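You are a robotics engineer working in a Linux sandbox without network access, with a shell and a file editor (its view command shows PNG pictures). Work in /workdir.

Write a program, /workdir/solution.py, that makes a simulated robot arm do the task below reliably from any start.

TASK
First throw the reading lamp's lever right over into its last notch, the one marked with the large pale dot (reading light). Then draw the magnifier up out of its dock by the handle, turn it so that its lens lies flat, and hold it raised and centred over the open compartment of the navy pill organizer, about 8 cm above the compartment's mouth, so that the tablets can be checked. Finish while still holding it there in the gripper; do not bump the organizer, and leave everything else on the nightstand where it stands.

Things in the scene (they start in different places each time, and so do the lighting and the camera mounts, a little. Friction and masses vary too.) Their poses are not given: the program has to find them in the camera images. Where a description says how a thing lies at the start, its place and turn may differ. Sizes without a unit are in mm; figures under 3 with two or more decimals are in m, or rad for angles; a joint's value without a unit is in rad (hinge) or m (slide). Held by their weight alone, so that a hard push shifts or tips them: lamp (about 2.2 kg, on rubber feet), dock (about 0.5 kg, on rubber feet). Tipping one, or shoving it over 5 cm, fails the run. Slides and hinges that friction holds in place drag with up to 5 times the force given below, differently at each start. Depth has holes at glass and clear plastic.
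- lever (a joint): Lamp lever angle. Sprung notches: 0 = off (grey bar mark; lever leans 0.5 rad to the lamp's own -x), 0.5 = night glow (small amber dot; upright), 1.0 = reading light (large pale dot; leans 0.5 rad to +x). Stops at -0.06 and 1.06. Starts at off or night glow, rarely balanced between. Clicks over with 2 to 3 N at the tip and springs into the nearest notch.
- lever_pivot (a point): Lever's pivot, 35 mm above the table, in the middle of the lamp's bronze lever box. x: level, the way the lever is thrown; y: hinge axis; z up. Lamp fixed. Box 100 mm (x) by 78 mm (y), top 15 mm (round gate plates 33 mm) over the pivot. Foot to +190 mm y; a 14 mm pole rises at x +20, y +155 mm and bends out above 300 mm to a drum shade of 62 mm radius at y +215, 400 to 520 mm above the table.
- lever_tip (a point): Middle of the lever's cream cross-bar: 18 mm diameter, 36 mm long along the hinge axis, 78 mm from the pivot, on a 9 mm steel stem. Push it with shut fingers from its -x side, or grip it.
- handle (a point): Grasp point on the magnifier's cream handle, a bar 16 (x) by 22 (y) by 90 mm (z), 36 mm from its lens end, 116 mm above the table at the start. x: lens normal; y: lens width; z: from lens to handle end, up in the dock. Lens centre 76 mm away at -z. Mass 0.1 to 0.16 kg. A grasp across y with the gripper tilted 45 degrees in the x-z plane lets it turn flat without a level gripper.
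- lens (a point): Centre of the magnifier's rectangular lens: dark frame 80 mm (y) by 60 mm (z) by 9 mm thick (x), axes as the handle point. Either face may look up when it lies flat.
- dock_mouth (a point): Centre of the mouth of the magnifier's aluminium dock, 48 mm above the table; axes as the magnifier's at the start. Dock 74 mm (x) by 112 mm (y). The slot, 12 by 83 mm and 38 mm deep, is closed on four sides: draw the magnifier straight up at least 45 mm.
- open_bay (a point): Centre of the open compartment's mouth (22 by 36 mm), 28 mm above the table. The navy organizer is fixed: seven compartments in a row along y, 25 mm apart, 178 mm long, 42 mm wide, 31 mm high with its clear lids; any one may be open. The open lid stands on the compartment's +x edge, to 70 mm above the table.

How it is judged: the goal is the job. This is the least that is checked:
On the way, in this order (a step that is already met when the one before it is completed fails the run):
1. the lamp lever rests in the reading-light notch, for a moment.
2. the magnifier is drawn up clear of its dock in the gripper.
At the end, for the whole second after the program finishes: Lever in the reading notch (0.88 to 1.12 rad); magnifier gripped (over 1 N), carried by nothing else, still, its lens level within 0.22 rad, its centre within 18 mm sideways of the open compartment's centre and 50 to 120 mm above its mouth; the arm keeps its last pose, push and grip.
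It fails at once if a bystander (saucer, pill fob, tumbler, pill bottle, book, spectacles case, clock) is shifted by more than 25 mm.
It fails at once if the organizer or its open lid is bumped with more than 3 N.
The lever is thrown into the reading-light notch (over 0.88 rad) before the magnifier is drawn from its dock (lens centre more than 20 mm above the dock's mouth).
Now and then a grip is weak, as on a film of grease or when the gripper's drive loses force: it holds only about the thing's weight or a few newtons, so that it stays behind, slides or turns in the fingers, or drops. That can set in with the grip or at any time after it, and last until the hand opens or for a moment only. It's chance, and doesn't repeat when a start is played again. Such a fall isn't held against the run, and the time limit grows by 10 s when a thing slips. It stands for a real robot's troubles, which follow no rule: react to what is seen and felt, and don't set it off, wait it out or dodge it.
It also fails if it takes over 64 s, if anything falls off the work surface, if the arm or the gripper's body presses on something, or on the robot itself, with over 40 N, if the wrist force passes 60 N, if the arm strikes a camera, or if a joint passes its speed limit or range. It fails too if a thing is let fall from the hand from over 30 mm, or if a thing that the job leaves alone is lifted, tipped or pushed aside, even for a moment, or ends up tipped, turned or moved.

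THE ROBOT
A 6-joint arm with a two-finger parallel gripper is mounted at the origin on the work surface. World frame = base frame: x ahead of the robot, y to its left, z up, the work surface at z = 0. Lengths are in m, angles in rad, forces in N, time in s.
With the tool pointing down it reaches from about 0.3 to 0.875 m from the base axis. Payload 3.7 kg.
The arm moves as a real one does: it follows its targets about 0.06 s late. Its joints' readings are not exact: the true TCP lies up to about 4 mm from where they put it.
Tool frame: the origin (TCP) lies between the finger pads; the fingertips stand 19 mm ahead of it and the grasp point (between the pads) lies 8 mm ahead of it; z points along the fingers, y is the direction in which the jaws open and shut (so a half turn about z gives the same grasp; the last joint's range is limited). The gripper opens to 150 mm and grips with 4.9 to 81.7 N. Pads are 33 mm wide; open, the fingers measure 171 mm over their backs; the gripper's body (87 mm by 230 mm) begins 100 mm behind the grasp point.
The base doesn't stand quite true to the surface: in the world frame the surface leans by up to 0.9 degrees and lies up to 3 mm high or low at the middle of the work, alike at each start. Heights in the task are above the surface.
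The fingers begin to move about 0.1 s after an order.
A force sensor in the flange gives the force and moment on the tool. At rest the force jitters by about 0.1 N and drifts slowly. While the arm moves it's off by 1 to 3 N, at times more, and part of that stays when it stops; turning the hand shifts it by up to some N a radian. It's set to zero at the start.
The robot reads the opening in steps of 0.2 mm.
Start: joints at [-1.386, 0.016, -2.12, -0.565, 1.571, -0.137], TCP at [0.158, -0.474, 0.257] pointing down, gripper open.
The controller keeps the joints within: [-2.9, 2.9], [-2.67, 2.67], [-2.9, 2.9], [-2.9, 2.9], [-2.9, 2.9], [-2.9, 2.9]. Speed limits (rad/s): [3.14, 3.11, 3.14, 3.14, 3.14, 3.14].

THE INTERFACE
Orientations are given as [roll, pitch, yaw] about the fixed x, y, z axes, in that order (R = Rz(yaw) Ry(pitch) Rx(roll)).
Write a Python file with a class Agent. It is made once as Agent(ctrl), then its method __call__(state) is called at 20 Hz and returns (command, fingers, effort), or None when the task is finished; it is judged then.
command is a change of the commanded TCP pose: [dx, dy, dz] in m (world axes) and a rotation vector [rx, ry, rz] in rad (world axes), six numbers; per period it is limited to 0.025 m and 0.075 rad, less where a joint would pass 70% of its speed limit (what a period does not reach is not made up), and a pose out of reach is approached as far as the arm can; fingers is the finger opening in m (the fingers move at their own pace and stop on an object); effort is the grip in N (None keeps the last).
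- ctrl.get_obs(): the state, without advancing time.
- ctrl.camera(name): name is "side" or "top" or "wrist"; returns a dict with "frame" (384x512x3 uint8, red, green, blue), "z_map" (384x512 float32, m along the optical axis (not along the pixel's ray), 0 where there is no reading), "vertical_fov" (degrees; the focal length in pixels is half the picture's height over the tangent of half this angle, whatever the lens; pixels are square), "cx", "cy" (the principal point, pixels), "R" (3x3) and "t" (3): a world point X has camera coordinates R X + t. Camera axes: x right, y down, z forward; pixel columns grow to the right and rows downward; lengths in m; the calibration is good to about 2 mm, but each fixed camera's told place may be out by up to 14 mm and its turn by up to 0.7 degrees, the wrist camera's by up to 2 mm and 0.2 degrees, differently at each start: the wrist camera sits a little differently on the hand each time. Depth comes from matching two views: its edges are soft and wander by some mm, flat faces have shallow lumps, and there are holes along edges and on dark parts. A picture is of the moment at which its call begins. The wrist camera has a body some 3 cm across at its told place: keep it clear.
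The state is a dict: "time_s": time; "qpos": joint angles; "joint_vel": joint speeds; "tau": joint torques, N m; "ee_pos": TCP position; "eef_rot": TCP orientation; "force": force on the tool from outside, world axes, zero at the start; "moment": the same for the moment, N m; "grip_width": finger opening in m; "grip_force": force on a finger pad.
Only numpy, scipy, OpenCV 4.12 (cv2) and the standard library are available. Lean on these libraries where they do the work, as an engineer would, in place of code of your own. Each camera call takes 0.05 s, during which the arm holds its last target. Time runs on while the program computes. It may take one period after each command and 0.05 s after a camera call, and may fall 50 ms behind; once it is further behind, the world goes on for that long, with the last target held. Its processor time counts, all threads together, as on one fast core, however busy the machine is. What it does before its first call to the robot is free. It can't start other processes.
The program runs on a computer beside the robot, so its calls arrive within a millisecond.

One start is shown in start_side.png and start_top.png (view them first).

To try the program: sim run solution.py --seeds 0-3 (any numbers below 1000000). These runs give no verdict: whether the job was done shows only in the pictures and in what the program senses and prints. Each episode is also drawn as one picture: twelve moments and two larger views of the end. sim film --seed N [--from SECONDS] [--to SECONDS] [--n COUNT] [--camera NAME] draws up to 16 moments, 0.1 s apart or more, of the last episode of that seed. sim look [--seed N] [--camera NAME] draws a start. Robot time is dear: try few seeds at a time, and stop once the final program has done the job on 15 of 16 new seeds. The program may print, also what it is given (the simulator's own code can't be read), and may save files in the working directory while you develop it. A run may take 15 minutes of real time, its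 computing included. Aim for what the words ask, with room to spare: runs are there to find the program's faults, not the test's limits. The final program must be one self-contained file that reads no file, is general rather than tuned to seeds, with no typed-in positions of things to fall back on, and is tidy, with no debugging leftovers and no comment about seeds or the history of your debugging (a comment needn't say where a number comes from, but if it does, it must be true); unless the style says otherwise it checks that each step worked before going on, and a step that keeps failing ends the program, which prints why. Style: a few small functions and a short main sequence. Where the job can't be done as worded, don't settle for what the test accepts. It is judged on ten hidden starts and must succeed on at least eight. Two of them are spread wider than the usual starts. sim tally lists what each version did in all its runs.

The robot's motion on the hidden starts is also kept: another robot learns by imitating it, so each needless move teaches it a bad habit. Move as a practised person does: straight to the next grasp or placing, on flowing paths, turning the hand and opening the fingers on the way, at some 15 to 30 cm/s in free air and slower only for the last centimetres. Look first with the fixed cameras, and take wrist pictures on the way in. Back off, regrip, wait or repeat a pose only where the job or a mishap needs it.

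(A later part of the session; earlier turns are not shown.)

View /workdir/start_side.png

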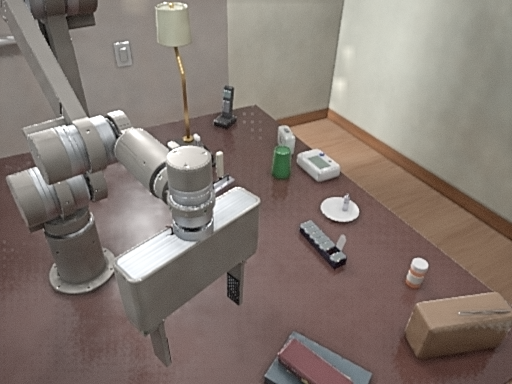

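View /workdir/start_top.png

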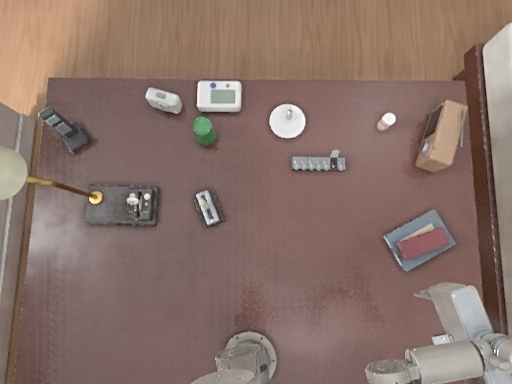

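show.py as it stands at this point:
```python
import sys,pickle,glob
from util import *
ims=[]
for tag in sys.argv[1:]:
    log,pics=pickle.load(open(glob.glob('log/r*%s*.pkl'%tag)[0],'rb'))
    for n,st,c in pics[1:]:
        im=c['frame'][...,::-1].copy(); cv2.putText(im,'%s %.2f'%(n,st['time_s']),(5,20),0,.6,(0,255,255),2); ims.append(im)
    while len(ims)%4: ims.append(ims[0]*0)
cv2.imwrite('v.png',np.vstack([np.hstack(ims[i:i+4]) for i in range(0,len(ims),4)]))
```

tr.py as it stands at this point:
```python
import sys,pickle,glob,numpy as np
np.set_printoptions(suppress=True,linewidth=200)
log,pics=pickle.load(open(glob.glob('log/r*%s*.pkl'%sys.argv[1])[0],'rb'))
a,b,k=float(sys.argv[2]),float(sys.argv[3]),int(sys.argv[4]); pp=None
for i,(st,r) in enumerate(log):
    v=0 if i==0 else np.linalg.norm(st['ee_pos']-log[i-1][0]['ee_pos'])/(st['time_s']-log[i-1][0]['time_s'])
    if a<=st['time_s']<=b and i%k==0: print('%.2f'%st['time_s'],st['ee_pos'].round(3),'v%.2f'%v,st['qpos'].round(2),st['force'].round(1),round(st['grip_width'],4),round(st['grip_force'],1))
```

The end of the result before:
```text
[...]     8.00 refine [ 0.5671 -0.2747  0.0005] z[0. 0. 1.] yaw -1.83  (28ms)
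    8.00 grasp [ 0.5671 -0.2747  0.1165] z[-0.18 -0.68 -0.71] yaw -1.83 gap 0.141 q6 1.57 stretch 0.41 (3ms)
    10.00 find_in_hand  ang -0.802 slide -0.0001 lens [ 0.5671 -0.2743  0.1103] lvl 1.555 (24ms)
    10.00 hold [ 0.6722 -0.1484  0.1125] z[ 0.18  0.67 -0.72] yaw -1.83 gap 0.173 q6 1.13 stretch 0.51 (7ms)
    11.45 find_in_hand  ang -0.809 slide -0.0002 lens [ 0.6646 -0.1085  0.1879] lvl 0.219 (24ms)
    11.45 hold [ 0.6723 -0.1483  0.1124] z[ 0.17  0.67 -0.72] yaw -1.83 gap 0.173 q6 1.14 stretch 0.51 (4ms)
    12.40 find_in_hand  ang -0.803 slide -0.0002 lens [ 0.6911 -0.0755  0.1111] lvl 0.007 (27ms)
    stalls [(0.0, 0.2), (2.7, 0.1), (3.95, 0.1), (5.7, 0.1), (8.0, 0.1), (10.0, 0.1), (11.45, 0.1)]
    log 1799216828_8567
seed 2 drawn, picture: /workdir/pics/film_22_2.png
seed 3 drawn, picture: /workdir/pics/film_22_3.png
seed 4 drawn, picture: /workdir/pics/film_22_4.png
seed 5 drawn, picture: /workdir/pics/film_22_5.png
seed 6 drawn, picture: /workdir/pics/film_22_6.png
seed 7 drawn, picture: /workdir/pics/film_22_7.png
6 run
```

```bash
cd /workdir; python3 show.py 6821 8564; python3 tr.py 6821 5.4 9.5 1; echo; python3 tr.py 6823 4 6.3 1; echo; python3 tr.py 8564 8.8 10.4 2
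```

View /workdir/v.png

```text
5.42 [0.471 0.453 0.249] v0.02 [ 0.66  0.37 -1.7  -0.5   1.57  2.05] [-0.5  0.1  0.5] 0.0004 0.0
5.47 [0.471 0.453 0.249] v0.01 [ 0.66  0.37 -1.7  -0.5   1.57  2.05] [ 0.1 -0.8 -0.6] 0.0004 0.0
5.58 [0.471 0.452 0.249] v0.00 [ 0.66  0.37 -1.7  -0.5   1.57  2.05] [-0.3 -0.1  0.6] 0.0004 0.0
5.62 [0.471 0.452 0.248] v0.02 [ 0.66  0.37 -1.7  -0.5   1.57  2.05] [-0.1 -0.5  0.8] 0.0004 0.0
5.67 [0.471 0.452 0.246] v0.05 [ 0.66  0.37 -1.71 -0.51  1.57  2.05] [ 0.1 -0.6  0.9] 0.0004 0.0
5.72 [0.472 0.452 0.242] v0.08 [ 0.66  0.38 -1.71 -0.52  1.57  2.04] [ 0.4 -0.6  1.8] 0.0004 0.0
5.78 [0.472 0.451 0.236] v0.11 [ 0.66  0.38 -1.72 -0.54  1.57  2.04] [ 0.  -0.8  1.9] 0.0004 0.0
5.83 [0.472 0.451 0.23 ] v0.14 [ 0.66  0.39 -1.73 -0.55  1.57  2.04] [-0.1 -0.4  1.1] 0.0004 0.0
5.88 [0.473 0.45  0.222] v0.16 [ 0.66  0.4  -1.75 -0.58  1.57  2.04] [ 0.1 -1.5  1.3] 0.0004 0.0
5.92 [0.474 0.449 0.213] v0.18 [ 0.65  0.41 -1.76 -0.6   1.57  2.04] [-1.  -1.7  1.3] 0.0004 0.0
5.97 [0.474 0.447 0.203] v0.20 [ 0.65  0.43 -1.77 -0.63  1.57  2.04] [-0.7  0.2  0. ] 0.0004 0.0
6.03 [0.475 0.446 0.193] v0.20 [ 0.65  0.44 -1.79 -0.65  1.57  2.04] [-0.1 -0.   1. ] 0.0004 0.0
6.08 [0.475 0.445 0.184] v0.19 [ 0.65  0.45 -1.8  -0.68  1.57  2.04] [-1.2 -0.3  1.5] 0.0004 0.0
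6.12 [0.476 0.444 0.175] v0.19 [ 0.65  0.47 -1.81 -0.71  1.57  2.03] [-0.1 -0.6  0.7] 0.0004 0.0
6.17 [0.477 0.443 0.165] v0.18 [ 0.64  0.48 -1.82 -0.73  1.57  2.03] [0.  0.3 0.8] 0.0004 0.0
6.22 [0.478 0.442 0.156] v0.18 [ 0.64  0.5  -1.83 -0.76  1.57  2.03] [-0.3 -0.3  0.4] 0.0004 0.0
6.28 [0.478 0.441 0.147] v0.18 [ 0.64  0.51 -1.84 -0.78  1.57  2.03] [-0.2 -2.1 -0.1] 0.0004 0.0
6.33 [0.479 0.44  0.139] v0.17 [ 0.64  0.53 -1.85 -0.8   1.57  2.03] [-0.5 -0.2 -0.5] 0.0004 0.0
6.38 [0.481 0.439 0.132] v0.15 [ 0.64  0.54 -1.85 -0.82  1.57  2.02] [-0.8  0.2 -0.7] 0.0004 0.0
6.42 [0.483 0.438 0.126] v0.12 [ 0.63  0.55 -1.85 -0.83  1.57  2.02] [-0.4 -0.9 -0.6] 0.0004 0.0
6.47 [0.485 0.438 0.122] v0.10 [ 0.63  0.57 -1.85 -0.84  1.57  2.02] [-0.6 -0.2 -0.5] 0.0004 0.0
6.53 [0.489 0.439 0.12 ] v0.08 [ 0.63  0.57 -1.84 -0.84  1.57  2.02] [-0.5 -1.6 -1.6] 0.0004 0.0
6.58 [0.494 0.44  0.12 ] v0.10 [ 0.62  0.58 -1.83 -0.84  1.57  2.01] [-0.2 -0.8 -1.7] 0.0004 0.0
6.62 [0.499 0.441 0.121] v0.11 [ 0.62  0.59 -1.82 -0.83  1.57  2.01] [-1.  -1.4 -0.5] 0.0004 0.0
6.67 [0.504 0.442 0.123] v0.11 [ 0.62  0.59 -1.8  -0.82  1.57  2.01] [-9.5 -4.8  7.7] 0.0004 4.6
6.72 [0.508 0.443 0.125] v0.11 [ 0.62  0.59 -1.79 -0.81  1.57  2.01] [-6.6 -3.4  3.3] 0.0004 3.8
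6.78 [0.513 0.444 0.126] v0.09 [ 0.61  0.6  -1.77 -0.8   1.57  2.  ] [-2.3 -0.4 -2.4] 0.0004 1.0
6.83 [0.517 0.445 0.127] v0.09 [ 0.61  0.6  -1.76 -0.79  1.57  2.  ] [-3.2 -1.8 -1.6] 0.0004 1.8
6.88 [0.522 0.446 0.128] v0.10 [ 0.61  0.61 -1.74 -0.78  1.57  2.  ] [-3.5 -0.6  4.6] 0.0004 1.8
6.92 [0.527 0.447 0.13 ] v0.11 [ 0.6   0.61 -1.73 -0.77  1.57  1.99] [-1.9 -0.9  3. ] 0.0004 1.0
6.97 [0.532 0.448 0.131] v0.10 [ 0.6   0.62 -1.71 -0.76  1.57  1.99] [-1.6 -1.6  1. ] 0.0004 0.5
7.03 [0.537 0.449 0.131] v0.10 [ 0.6   0.63 -1.69 -0.76  1.57  1.99] [-0.4  0.2  0.2] 0.0004 0.1
7.08 [0.542 0.449 0.13 ] v0.10 [ 0.6   0.64 -1.68 -0.75  1.57  1.99] [-1.7 -0.6  1.2] 0.0004 0.7
7.12 [0.546 0.45  0.129] v0.09 [ 0.59  0.64 -1.67 -0.74  1.57  1.98] [-1.2 -0.4  2. ] 0.0004 0.8
7.17 [0.551 0.451 0.128] v0.09 [ 0.59  0.65 -1.65 -0.74  1.57  1.98] [-3.  -0.3  2.8] 0.0004 1.3
7.22 [0.555 0.452 0.127] v0.09 [ 0.59  0.66 -1.64 -0.73  1.57  1.98] [-2.4 -0.8  2.1] 0.0004 1.1
7.28 [0.559 0.452 0.126] v0.09 [ 0.59  0.67 -1.62 -0.73  1.57  1.98] [-1.5 -2.1  2.8] 0.0004 0.8
7.33 [0.563 0.453 0.124] v0.07 [ 0.58  0.68 -1.61 -0.72  1.57  1.97] [-2.3  0.1  1.1] 0.0004 0.6
7.38 [0.565 0.453 0.123] v0.06 [ 0.58  0.69 -1.61 -0.72  1.57  1.97] [-1.4  0.3  0.9] 0.0004 0.4
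7.42 [0.567 0.453 0.122] v0.04 [ 0.58  0.69 -1.6  -0.72  1.57  1.97] [-0.8 -1.4  0.3] 0.0004 0.3
7.47 [0.568 0.453 0.122] v0.02 [ 0.58  0.69 -1.6  -0.72  1.57  1.97] [-0.9 -0.3  0. ] 0.0004 0.2
7.53 [0.568 0.453 0.122] v0.01 [ 0.58  0.69 -1.6  -0.71  1.57  1.97] [0.1 0.  0.1] 0.0004 0.0
7.58 [0.568 0.453 0.123] v0.03 [ 0.58  0.69 -1.6  -0.71  1.57  1.97] [ 0.2 -0.5 -1. ] 0.0004 0.0
7.62 [0.567 0.452 0.127] v0.07 [ 0.58  0.68 -1.6  -0.7   1.57  1.97] [ 0.1 -0.8 -1.2] 0.0004 0.0
7.67 [0.566 0.452 0.132] v0.11 [ 0.58  0.67 -1.6  -0.69  1.57  1.97] [ 0.8 -1.1 -1. ] 0.0004 0.0
7.72 [0.564 0.452 0.138] v0.14 [ 0.58  0.66 -1.6  -0.68  1.57  1.97] [-0.  -1.1 -2.2] 0.0004 0.0
7.78 [0.562 0.452 0.146] v0.16 [ 0.58  0.64 -1.6  -0.67  1.57  1.97] [-0.4  0.7 -1.7] 0.0004 0.0
7.83 [0.56  0.451 0.154] v0.17 [ 0.58  0.63 -1.6  -0.65  1.57  1.97] [-1.  -1.5  0.1] 0.0004 0.0
7.88 [0.558 0.451 0.163] v0.18 [ 0.58  0.61 -1.59 -0.63  1.57  1.98] [-0.8 -1.3 -0.3] 0.0004 0.0
7.97 [0.556 0.451 0.177] v0.14 [ 0.59  0.59 -1.59 -0.61  1.57  1.98] [ 0.2 -0.3  1.4] 0.0004 0.0
8.03 [0.554 0.451 0.18 ] v0.06 [ 0.59  0.58 -1.59 -0.61  1.57  1.98] [-0.1 -0.7 -0.3] 0.0004 0.0
8.07 [0.553 0.451 0.182] v0.06 [ 0.59  0.58 -1.59 -0.6   1.57  1.98] [-0.7 -0.1  1.1] 0.0004 0.0
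8.12 [0.552 0.451 0.184] v0.04 [ 0.59  0.57 -1.59 -0.6   1.57  1.98] [ 0.4 -0.1  2.2] 0.0004 0.0
8.18 [0.551 0.451 0.183] v0.03 [ 0.59  0.57 -1.6  -0.6   1.57  1.97] [-0.3 -0.9  0.6] 0.0004 0.0
8.22 [0.55  0.451 0.18 ] v0.06 [ 0.59  0.58 -1.6  -0.61  1.57  1.97] [-0.7 -1.   1.7] 0.0004 0.0
8.28 [0.55  0.451 0.174] v0.12 [ 0.59  0.58 -1.61 -0.63  1.57  1.96] [-0.7 -0.7  1.9] 0.0004 0.0
8.32 [0.55  0.451 0.165] v0.18 [ 0.59  0.6  -1.62 -0.65  1.57  1.96] [-0.1 -0.3  1.1] 0.0004 0.0
8.38 [0.55  0.45  0.154] v0.20 [ 0.59  0.61 -1.63 -0.67  1.57  1.95] [-0.7 -0.3 -0.3] 0.0004 0.0
8.43 [0.55  0.45  0.145] v0.19 [ 0.59  0.63 -1.64 -0.69  1.57  1.95] [ 0.6 -1.5 -0.5] 0.0004 0.0
8.47 [0.55  0.45  0.137] v0.15 [ 0.59  0.64 -1.64 -0.7   1.57  1.94] [ 0.5 -1.6 -0. ] 0.0004 0.0
8.53 [0.552 0.451 0.132] v0.12 [ 0.59  0.65 -1.64 -0.71  1.57  1.94] [-0.1 -0.9 -0.7] 0.0004 0.0
8.57 [0.554 0.452 0.128] v0.09 [ 0.59  0.66 -1.63 -0.72  1.57  1.94] [-0.5 -1.1 -1.6] 0.0004 0.0
8.62 [0.558 0.452 0.125] v0.09 [ 0.59  0.67 -1.62 -0.72  1.57  1.93] [-0.8 -1.  -0.9] 0.0004 0.0
8.68 [0.562 0.454 0.125] v0.10 [ 0.58  0.68 -1.61 -0.72  1.57  1.93] [-0.3  0.2  0. ] 0.0004 0.0
8.72 [0.567 0.455 0.125] v0.10 [ 0.58  0.69 -1.6  -0.71  1.57  1.93] [ 1.  -0.7 -1.4] 0.0004 0.0
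8.78 [0.571 0.456 0.125] v0.09 [ 0.58  0.69 -1.58 -0.71  1.57  1.93] [-0.7 -1.1 -0.5] 0.0004 0.2
8.82 [0.575 0.456 0.125] v0.07 [ 0.58  0.7  -1.57 -0.7   1.57  1.93] [-0.  -0.9  0.2] 0.0004 0.0
8.88 [0.577 0.457 0.124] v0.05 [ 0.58  0.7  -1.56 -0.7   1.57  1.93] [ 0.3 -0.5  0. ] 0.0004 0.0
8.93 [0.579 0.457 0.123] v0.03 [ 0.58  0.71 -1.56 -0.7   1.57  1.92] [-0.6 -0.2  0.5] 0.0004 0.4
8.97 [0.579 0.457 0.122] v0.02 [ 0.58  0.71 -1.56 -0.7   1.57  1.92] [-0.1 -0.3  0.5] 0.0004 0.3
9.03 [0.579 0.457 0.122] v0.01 [ 0.58  0.71 -1.56 -0.69  1.57  1.92] [-0.4 -0.3  0.1] 0.0004 0.1
9.07 [0.578 0.456 0.123] v0.03 [ 0.58  0.71 -1.56 -0.69  1.57  1.92] [-0.5 -0.2 -0.9] 0.0004 0.0
9.12 [0.577 0.456 0.126] v0.07 [ 0.58  0.7  -1.56 -0.68  1.57  1.92] [ 0.6 -1.2 -1.6] 0.0004 0.0
9.18 [0.576 0.455 0.132] v0.10 [ 0.58  0.69 -1.56 -0.67  1.57  1.92] [ 0.5 -0.3 -1.9] 0.0004 0.0
9.22 [0.575 0.455 0.138] v0.14 [ 0.58  0.68 -1.56 -0.66  1.57  1.93] [ 1.2 -0.6 -3. ] 0.0004 0.0
9.28 [0.573 0.455 0.146] v0.16 [ 0.58  0.66 -1.56 -0.65  1.57  1.93] [ 0.8 -0.8 -1.7] 0.0004 0.0
9.32 [0.571 0.454 0.155] v0.18 [ 0.58  0.65 -1.56 -0.63  1.57  1.93] [ 0.9 -0.2 -0.6] 0.0004 0.0
9.38 [0.568 0.454 0.163] v0.18 [ 0.58  0.63 -1.56 -0.62  1.57  1.93] [ 0.1 -0.5  0. ] 0.0004 0.0
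9.47 [0.567 0.454 0.177] v0.14 [ 0.58  0.61 -1.55 -0.59  1.57  1.93] [1.4 0.2 0.1] 0.0004 0.0

4.04 [0.585 0.261 0.209] v0.22 [ 0.31  0.39 -1.8  -0.63  1.57  2.06] [ 3.3 -0.9  2.2] 0.0004 0.0
4.14 [0.583 0.272 0.201] v0.14 [ 0.33  0.41 -1.8  -0.64  1.57  2.08] [ 1.  -1.2 -0.6] 0.0004 0.0
4.19 [0.584 0.275 0.198] v0.10 [ 0.33  0.42 -1.81 -0.66  1.57  2.09] [ 1.9 -0.7  2.2] 0.0004 0.0
4.24 [0.585 0.279 0.192] v0.14 [ 0.34  0.43 -1.81 -0.68  1.57  2.1 ] [3.6 0.6 1.9] 0.0004 0.0
4.29 [0.585 0.282 0.184] v0.17 [ 0.34  0.45 -1.82 -0.7   1.57  2.1 ] [1.8 0.1 1.6] 0.0004 0.0
4.34 [0.585 0.284 0.175] v0.19 [ 0.35  0.46 -1.82 -0.72  1.57  2.11] [2.9 0.4 2.3] 0.0004 0.0
4.39 [0.584 0.285 0.165] v0.19 [ 0.35  0.48 -1.83 -0.74  1.57  2.11] [ 2.7 -0.   1.2] 0.0004 0.0
4.44 [0.584 0.286 0.156] v0.18 [ 0.35  0.5  -1.84 -0.77  1.57  2.12] [2.7 1.3 0.9] 0.0004 0.0
4.49 [0.584 0.287 0.147] v0.18 [ 0.35  0.51 -1.85 -0.79  1.57  2.12] [1.4 0.7 0.7] 0.0004 0.0
4.54 [0.583 0.287 0.138] v0.17 [ 0.35  0.53 -1.86 -0.81  1.57  2.13] [ 0.8 -0.4 -0.5] 0.0004 0.0
4.59 [0.584 0.287 0.131] v0.14 [ 0.35  0.54 -1.86 -0.83  1.57  2.13] [ 2.3 -0.9 -0.5] 0.0004 0.0
4.64 [0.585 0.287 0.126] v0.12 [ 0.35  0.55 -1.86 -0.84  1.57  2.13] [ 2.4  0.7 -0.6] 0.0004 0.0
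4.69 [0.587 0.287 0.121] v0.09 [ 0.35  0.57 -1.86 -0.85  1.57  2.13] [ 1.8  0.6 -0.7] 0.0004 0.0
4.74 [0.59  0.287 0.119] v0.08 [ 0.35  0.57 -1.85 -0.85  1.57  2.13] [ 1.7  1.  -0.2] 0.0004 0.0
4.79 [0.594 0.287 0.118] v0.08 [ 0.35  0.58 -1.84 -0.85  1.57  2.13] [ 0.9 -0.3 -1.1] 0.0004 0.0
4.84 [0.598 0.286 0.119] v0.10 [ 0.34  0.59 -1.83 -0.84  1.57  2.12] [ 0.7  0.9 -0.6] 0.0004 0.0
4.89 [0.603 0.285 0.121] v0.10 [ 0.34  0.59 -1.81 -0.83  1.57  2.12] [-9.6  0.1 10.4] 0.0004 5.1
4.94 [0.607 0.285 0.123] v0.10 [ 0.34  0.59 -1.8  -0.83  1.57  2.12] [-11.1  -0.8  12.3] 0.0004 6.2
4.99 [0.612 0.284 0.125] v0.09 [ 0.33  0.59 -1.79 -0.82  1.57  2.11] [-4.6  0.4  5.5] 0.0004 2.7
5.04 [0.616 0.283 0.126] v0.09 [ 0.33  0.6  -1.78 -0.81  1.57  2.11] [-0.   0.9  2.8] 0.0004 1.6
5.09 [0.62  0.282 0.127] v0.08 [ 0.33  0.6  -1.77 -0.8   1.57  2.11] [0.5 1.7 1.4] 0.0004 0.6
5.14 [0.623 0.281 0.128] v0.08 [ 0.32  0.6  -1.75 -0.79  1.57  2.1 ] [2.  0.8 0.9] 0.0004 0.2
5.19 [0.627 0.28  0.128] v0.08 [ 0.32  0.61 -1.74 -0.78  1.57  2.1 ] [2.1 0.2 0.3] 0.0004 0.0
5.24 [0.631 0.279 0.128] v0.08 [ 0.32  0.62 -1.73 -0.78  1.57  2.1 ] [ 1.5 -0.3  0.4] 0.0004 0.0
5.29 [0.635 0.278 0.128] v0.08 [ 0.31  0.62 -1.72 -0.77  1.57  2.1 ] [0.5 0.3 0.2] 0.0004 0.4
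5.34 [0.639 0.277 0.128] v0.08 [ 0.31  0.63 -1.71 -0.76  1.57  2.09] [0.9 0.9 0.2] 0.0004 0.6
5.39 [0.643 0.276 0.127] v0.08 [ 0.31  0.63 -1.7  -0.76  1.57  2.09] [0.7 1.1 0.7] 0.0004 0.8
5.44 [0.646 0.275 0.127] v0.08 [ 0.31  0.64 -1.68 -0.75  1.57  2.09] [-0.5  0.3  1.3] 0.0004 1.1
5.49 [0.65  0.275 0.126] v0.08 [ 0.3   0.65 -1.67 -0.75  1.57  2.08] [0.4 0.3 1.1] 0.0004 0.8
5.54 [0.654 0.274 0.125] v0.08 [ 0.3   0.65 -1.66 -0.74  1.57  2.08] [-0.5  0.7  2. ] 0.0004 1.2
5.59 [0.658 0.273 0.124] v0.08 [ 0.3   0.66 -1.65 -0.74  1.57  2.08] [ 2.7  0.2 -0.3] 0.0004 0.0
5.64 [0.662 0.272 0.123] v0.07 [ 0.29  0.67 -1.64 -0.74  1.57  2.08] [ 1.5 -0.1 -0.1] 0.0004 0.0
5.69 [0.664 0.271 0.122] v0.06 [ 0.29  0.67 -1.63 -0.73  1.57  2.07] [ 2.2 -0.3 -0. ] 0.0004 0.0
5.74 [0.666 0.271 0.121] v0.05 [ 0.29  0.68 -1.63 -0.73  1.57  2.07] [2.2 0.5 0.1] 0.0004 0.0
5.79 [0.668 0.27  0.12 ] v0.03 [ 0.29  0.68 -1.62 -0.73  1.57  2.07] [ 2.  -0.3  0.2] 0.0004 0.0
5.84 [0.669 0.27  0.12 ] v0.02 [ 0.29  0.68 -1.62 -0.73  1.57  2.07] [ 2.  -0.3  0. ] 0.0004 0.0
5.89 [0.669 0.27  0.12 ] v0.01 [ 0.29  0.68 -1.62 -0.73  1.57  2.07] [ 2.  -0.  -0.3] 0.0004 0.0
5.94 [0.668 0.27  0.122] v0.03 [ 0.29  0.68 -1.62 -0.72  1.57  2.07] [ 1.4  0.5 -1.7] 0.0004 0.0
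5.99 [0.667 0.27  0.125] v0.07 [ 0.29  0.67 -1.62 -0.71  1.57  2.07] [ 2.4 -0.3 -0.7] 0.0004 0.0
6.04 [0.666 0.27  0.13 ] v0.11 [ 0.29  0.66 -1.62 -0.71  1.57  2.07] [ 3.7 -0.9 -1.5] 0.0004 0.0
6.09 [0.665 0.27  0.137] v0.13 [ 0.29  0.65 -1.62 -0.69  1.57  2.07] [ 2.5  0.  -1.2] 0.0004 0.0
6.14 [0.663 0.271 0.144] v0.16 [ 0.29  0.64 -1.62 -0.68  1.57  2.07] [ 2.4  0.4 -1.4] 0.0004 0.0
6.19 [0.66  0.271 0.153] v0.18 [ 0.29  0.62 -1.62 -0.66  1.57  2.08] [ 2.  -1.1 -1. ] 0.0004 0.0
6.24 [0.658 0.272 0.162] v0.19 [ 0.3   0.6  -1.61 -0.64  1.57  2.08] [ 1.7  0.4 -1.1] 0.0004 0.0

8.84 [ 0.405 -0.217  0.18 ] v0.20 [-0.28  0.69 -2.72 -2.24  0.87  0.99] [ 1.5 -3.4 -3.1] 0.0219 40.0
8.99 [ 0.406 -0.217  0.205] v0.16 [-0.28  0.57 -2.72 -2.12  0.87  0.99] [ 1.  -3.1 -0.1] 0.0219 40.0
9.09 [ 0.407 -0.213  0.207] v0.08 [-0.28  0.47 -2.7  -1.96  0.9   1.  ] [ 0.5 -3.  -5.6] 0.0219 40.0
9.19 [ 0.416 -0.206  0.219] v0.18 [-0.28  0.33 -2.65 -1.75  0.94  1.02] [ 0.5 -4.  -2. ] 0.0219 40.0
9.29 [ 0.429 -0.195  0.225] v0.19 [-0.28  0.22 -2.59 -1.53  1.01  1.05] [ 0.5 -3.  -2.3] 0.0219 40.0
9.39 [ 0.446 -0.18   0.226] v0.23 [-0.28  0.15 -2.5  -1.32  1.11  1.07] [ 1.5 -2.6 -4.2] 0.0219 40.0
9.49 [ 0.463 -0.165  0.226] v0.23 [-0.29  0.11 -2.41 -1.14  1.21  1.09] [ 0.8 -1.1 -2.9] 0.0219 40.0
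9.59 [ 0.48  -0.15   0.225] v0.23 [-0.3   0.1  -2.32 -1.    1.31  1.09] [ 1.2 -1.7 -2.7] 0.0219 40.0
9.69 [ 0.497 -0.134  0.224] v0.23 [-0.31  0.11 -2.24 -0.87  1.41  1.09] [ 0.1 -1.9 -2.3] 0.0219 40.0
9.79 [ 0.514 -0.119  0.223] v0.23 [-0.32  0.14 -2.15 -0.76  1.5   1.09] [ 0.9 -0.6 -0.1] 0.0219 40.0
9.89 [ 0.531 -0.104  0.222] v0.23 [-0.34  0.17 -2.07 -0.65  1.6   1.08] [-0.2  0.8 -1.2] 0.0219 40.0
9.99 [ 0.548 -0.089  0.22 ] v0.23 [-0.34  0.21 -1.99 -0.56  1.7   1.07] [-0.7 -0.4 -1.4] 0.0219 40.0
10.09 [ 0.565 -0.074  0.219] v0.23 [-0.35  0.26 -1.91 -0.47  1.8   1.05] [-0.6  0.3  1.2] 0.0219 40.0
10.19 [ 0.582 -0.058  0.218] v0.23 [-0.36  0.31 -1.82 -0.37  1.89  1.03] [-0.2 -0.3  0. ] 0.0219 40.0
10.29 [ 0.6   -0.043  0.216] v0.23 [-0.36  0.36 -1.74 -0.28  1.99  1.  ] [ 0.4 -1.   1.1] 0.0219 40.0
```

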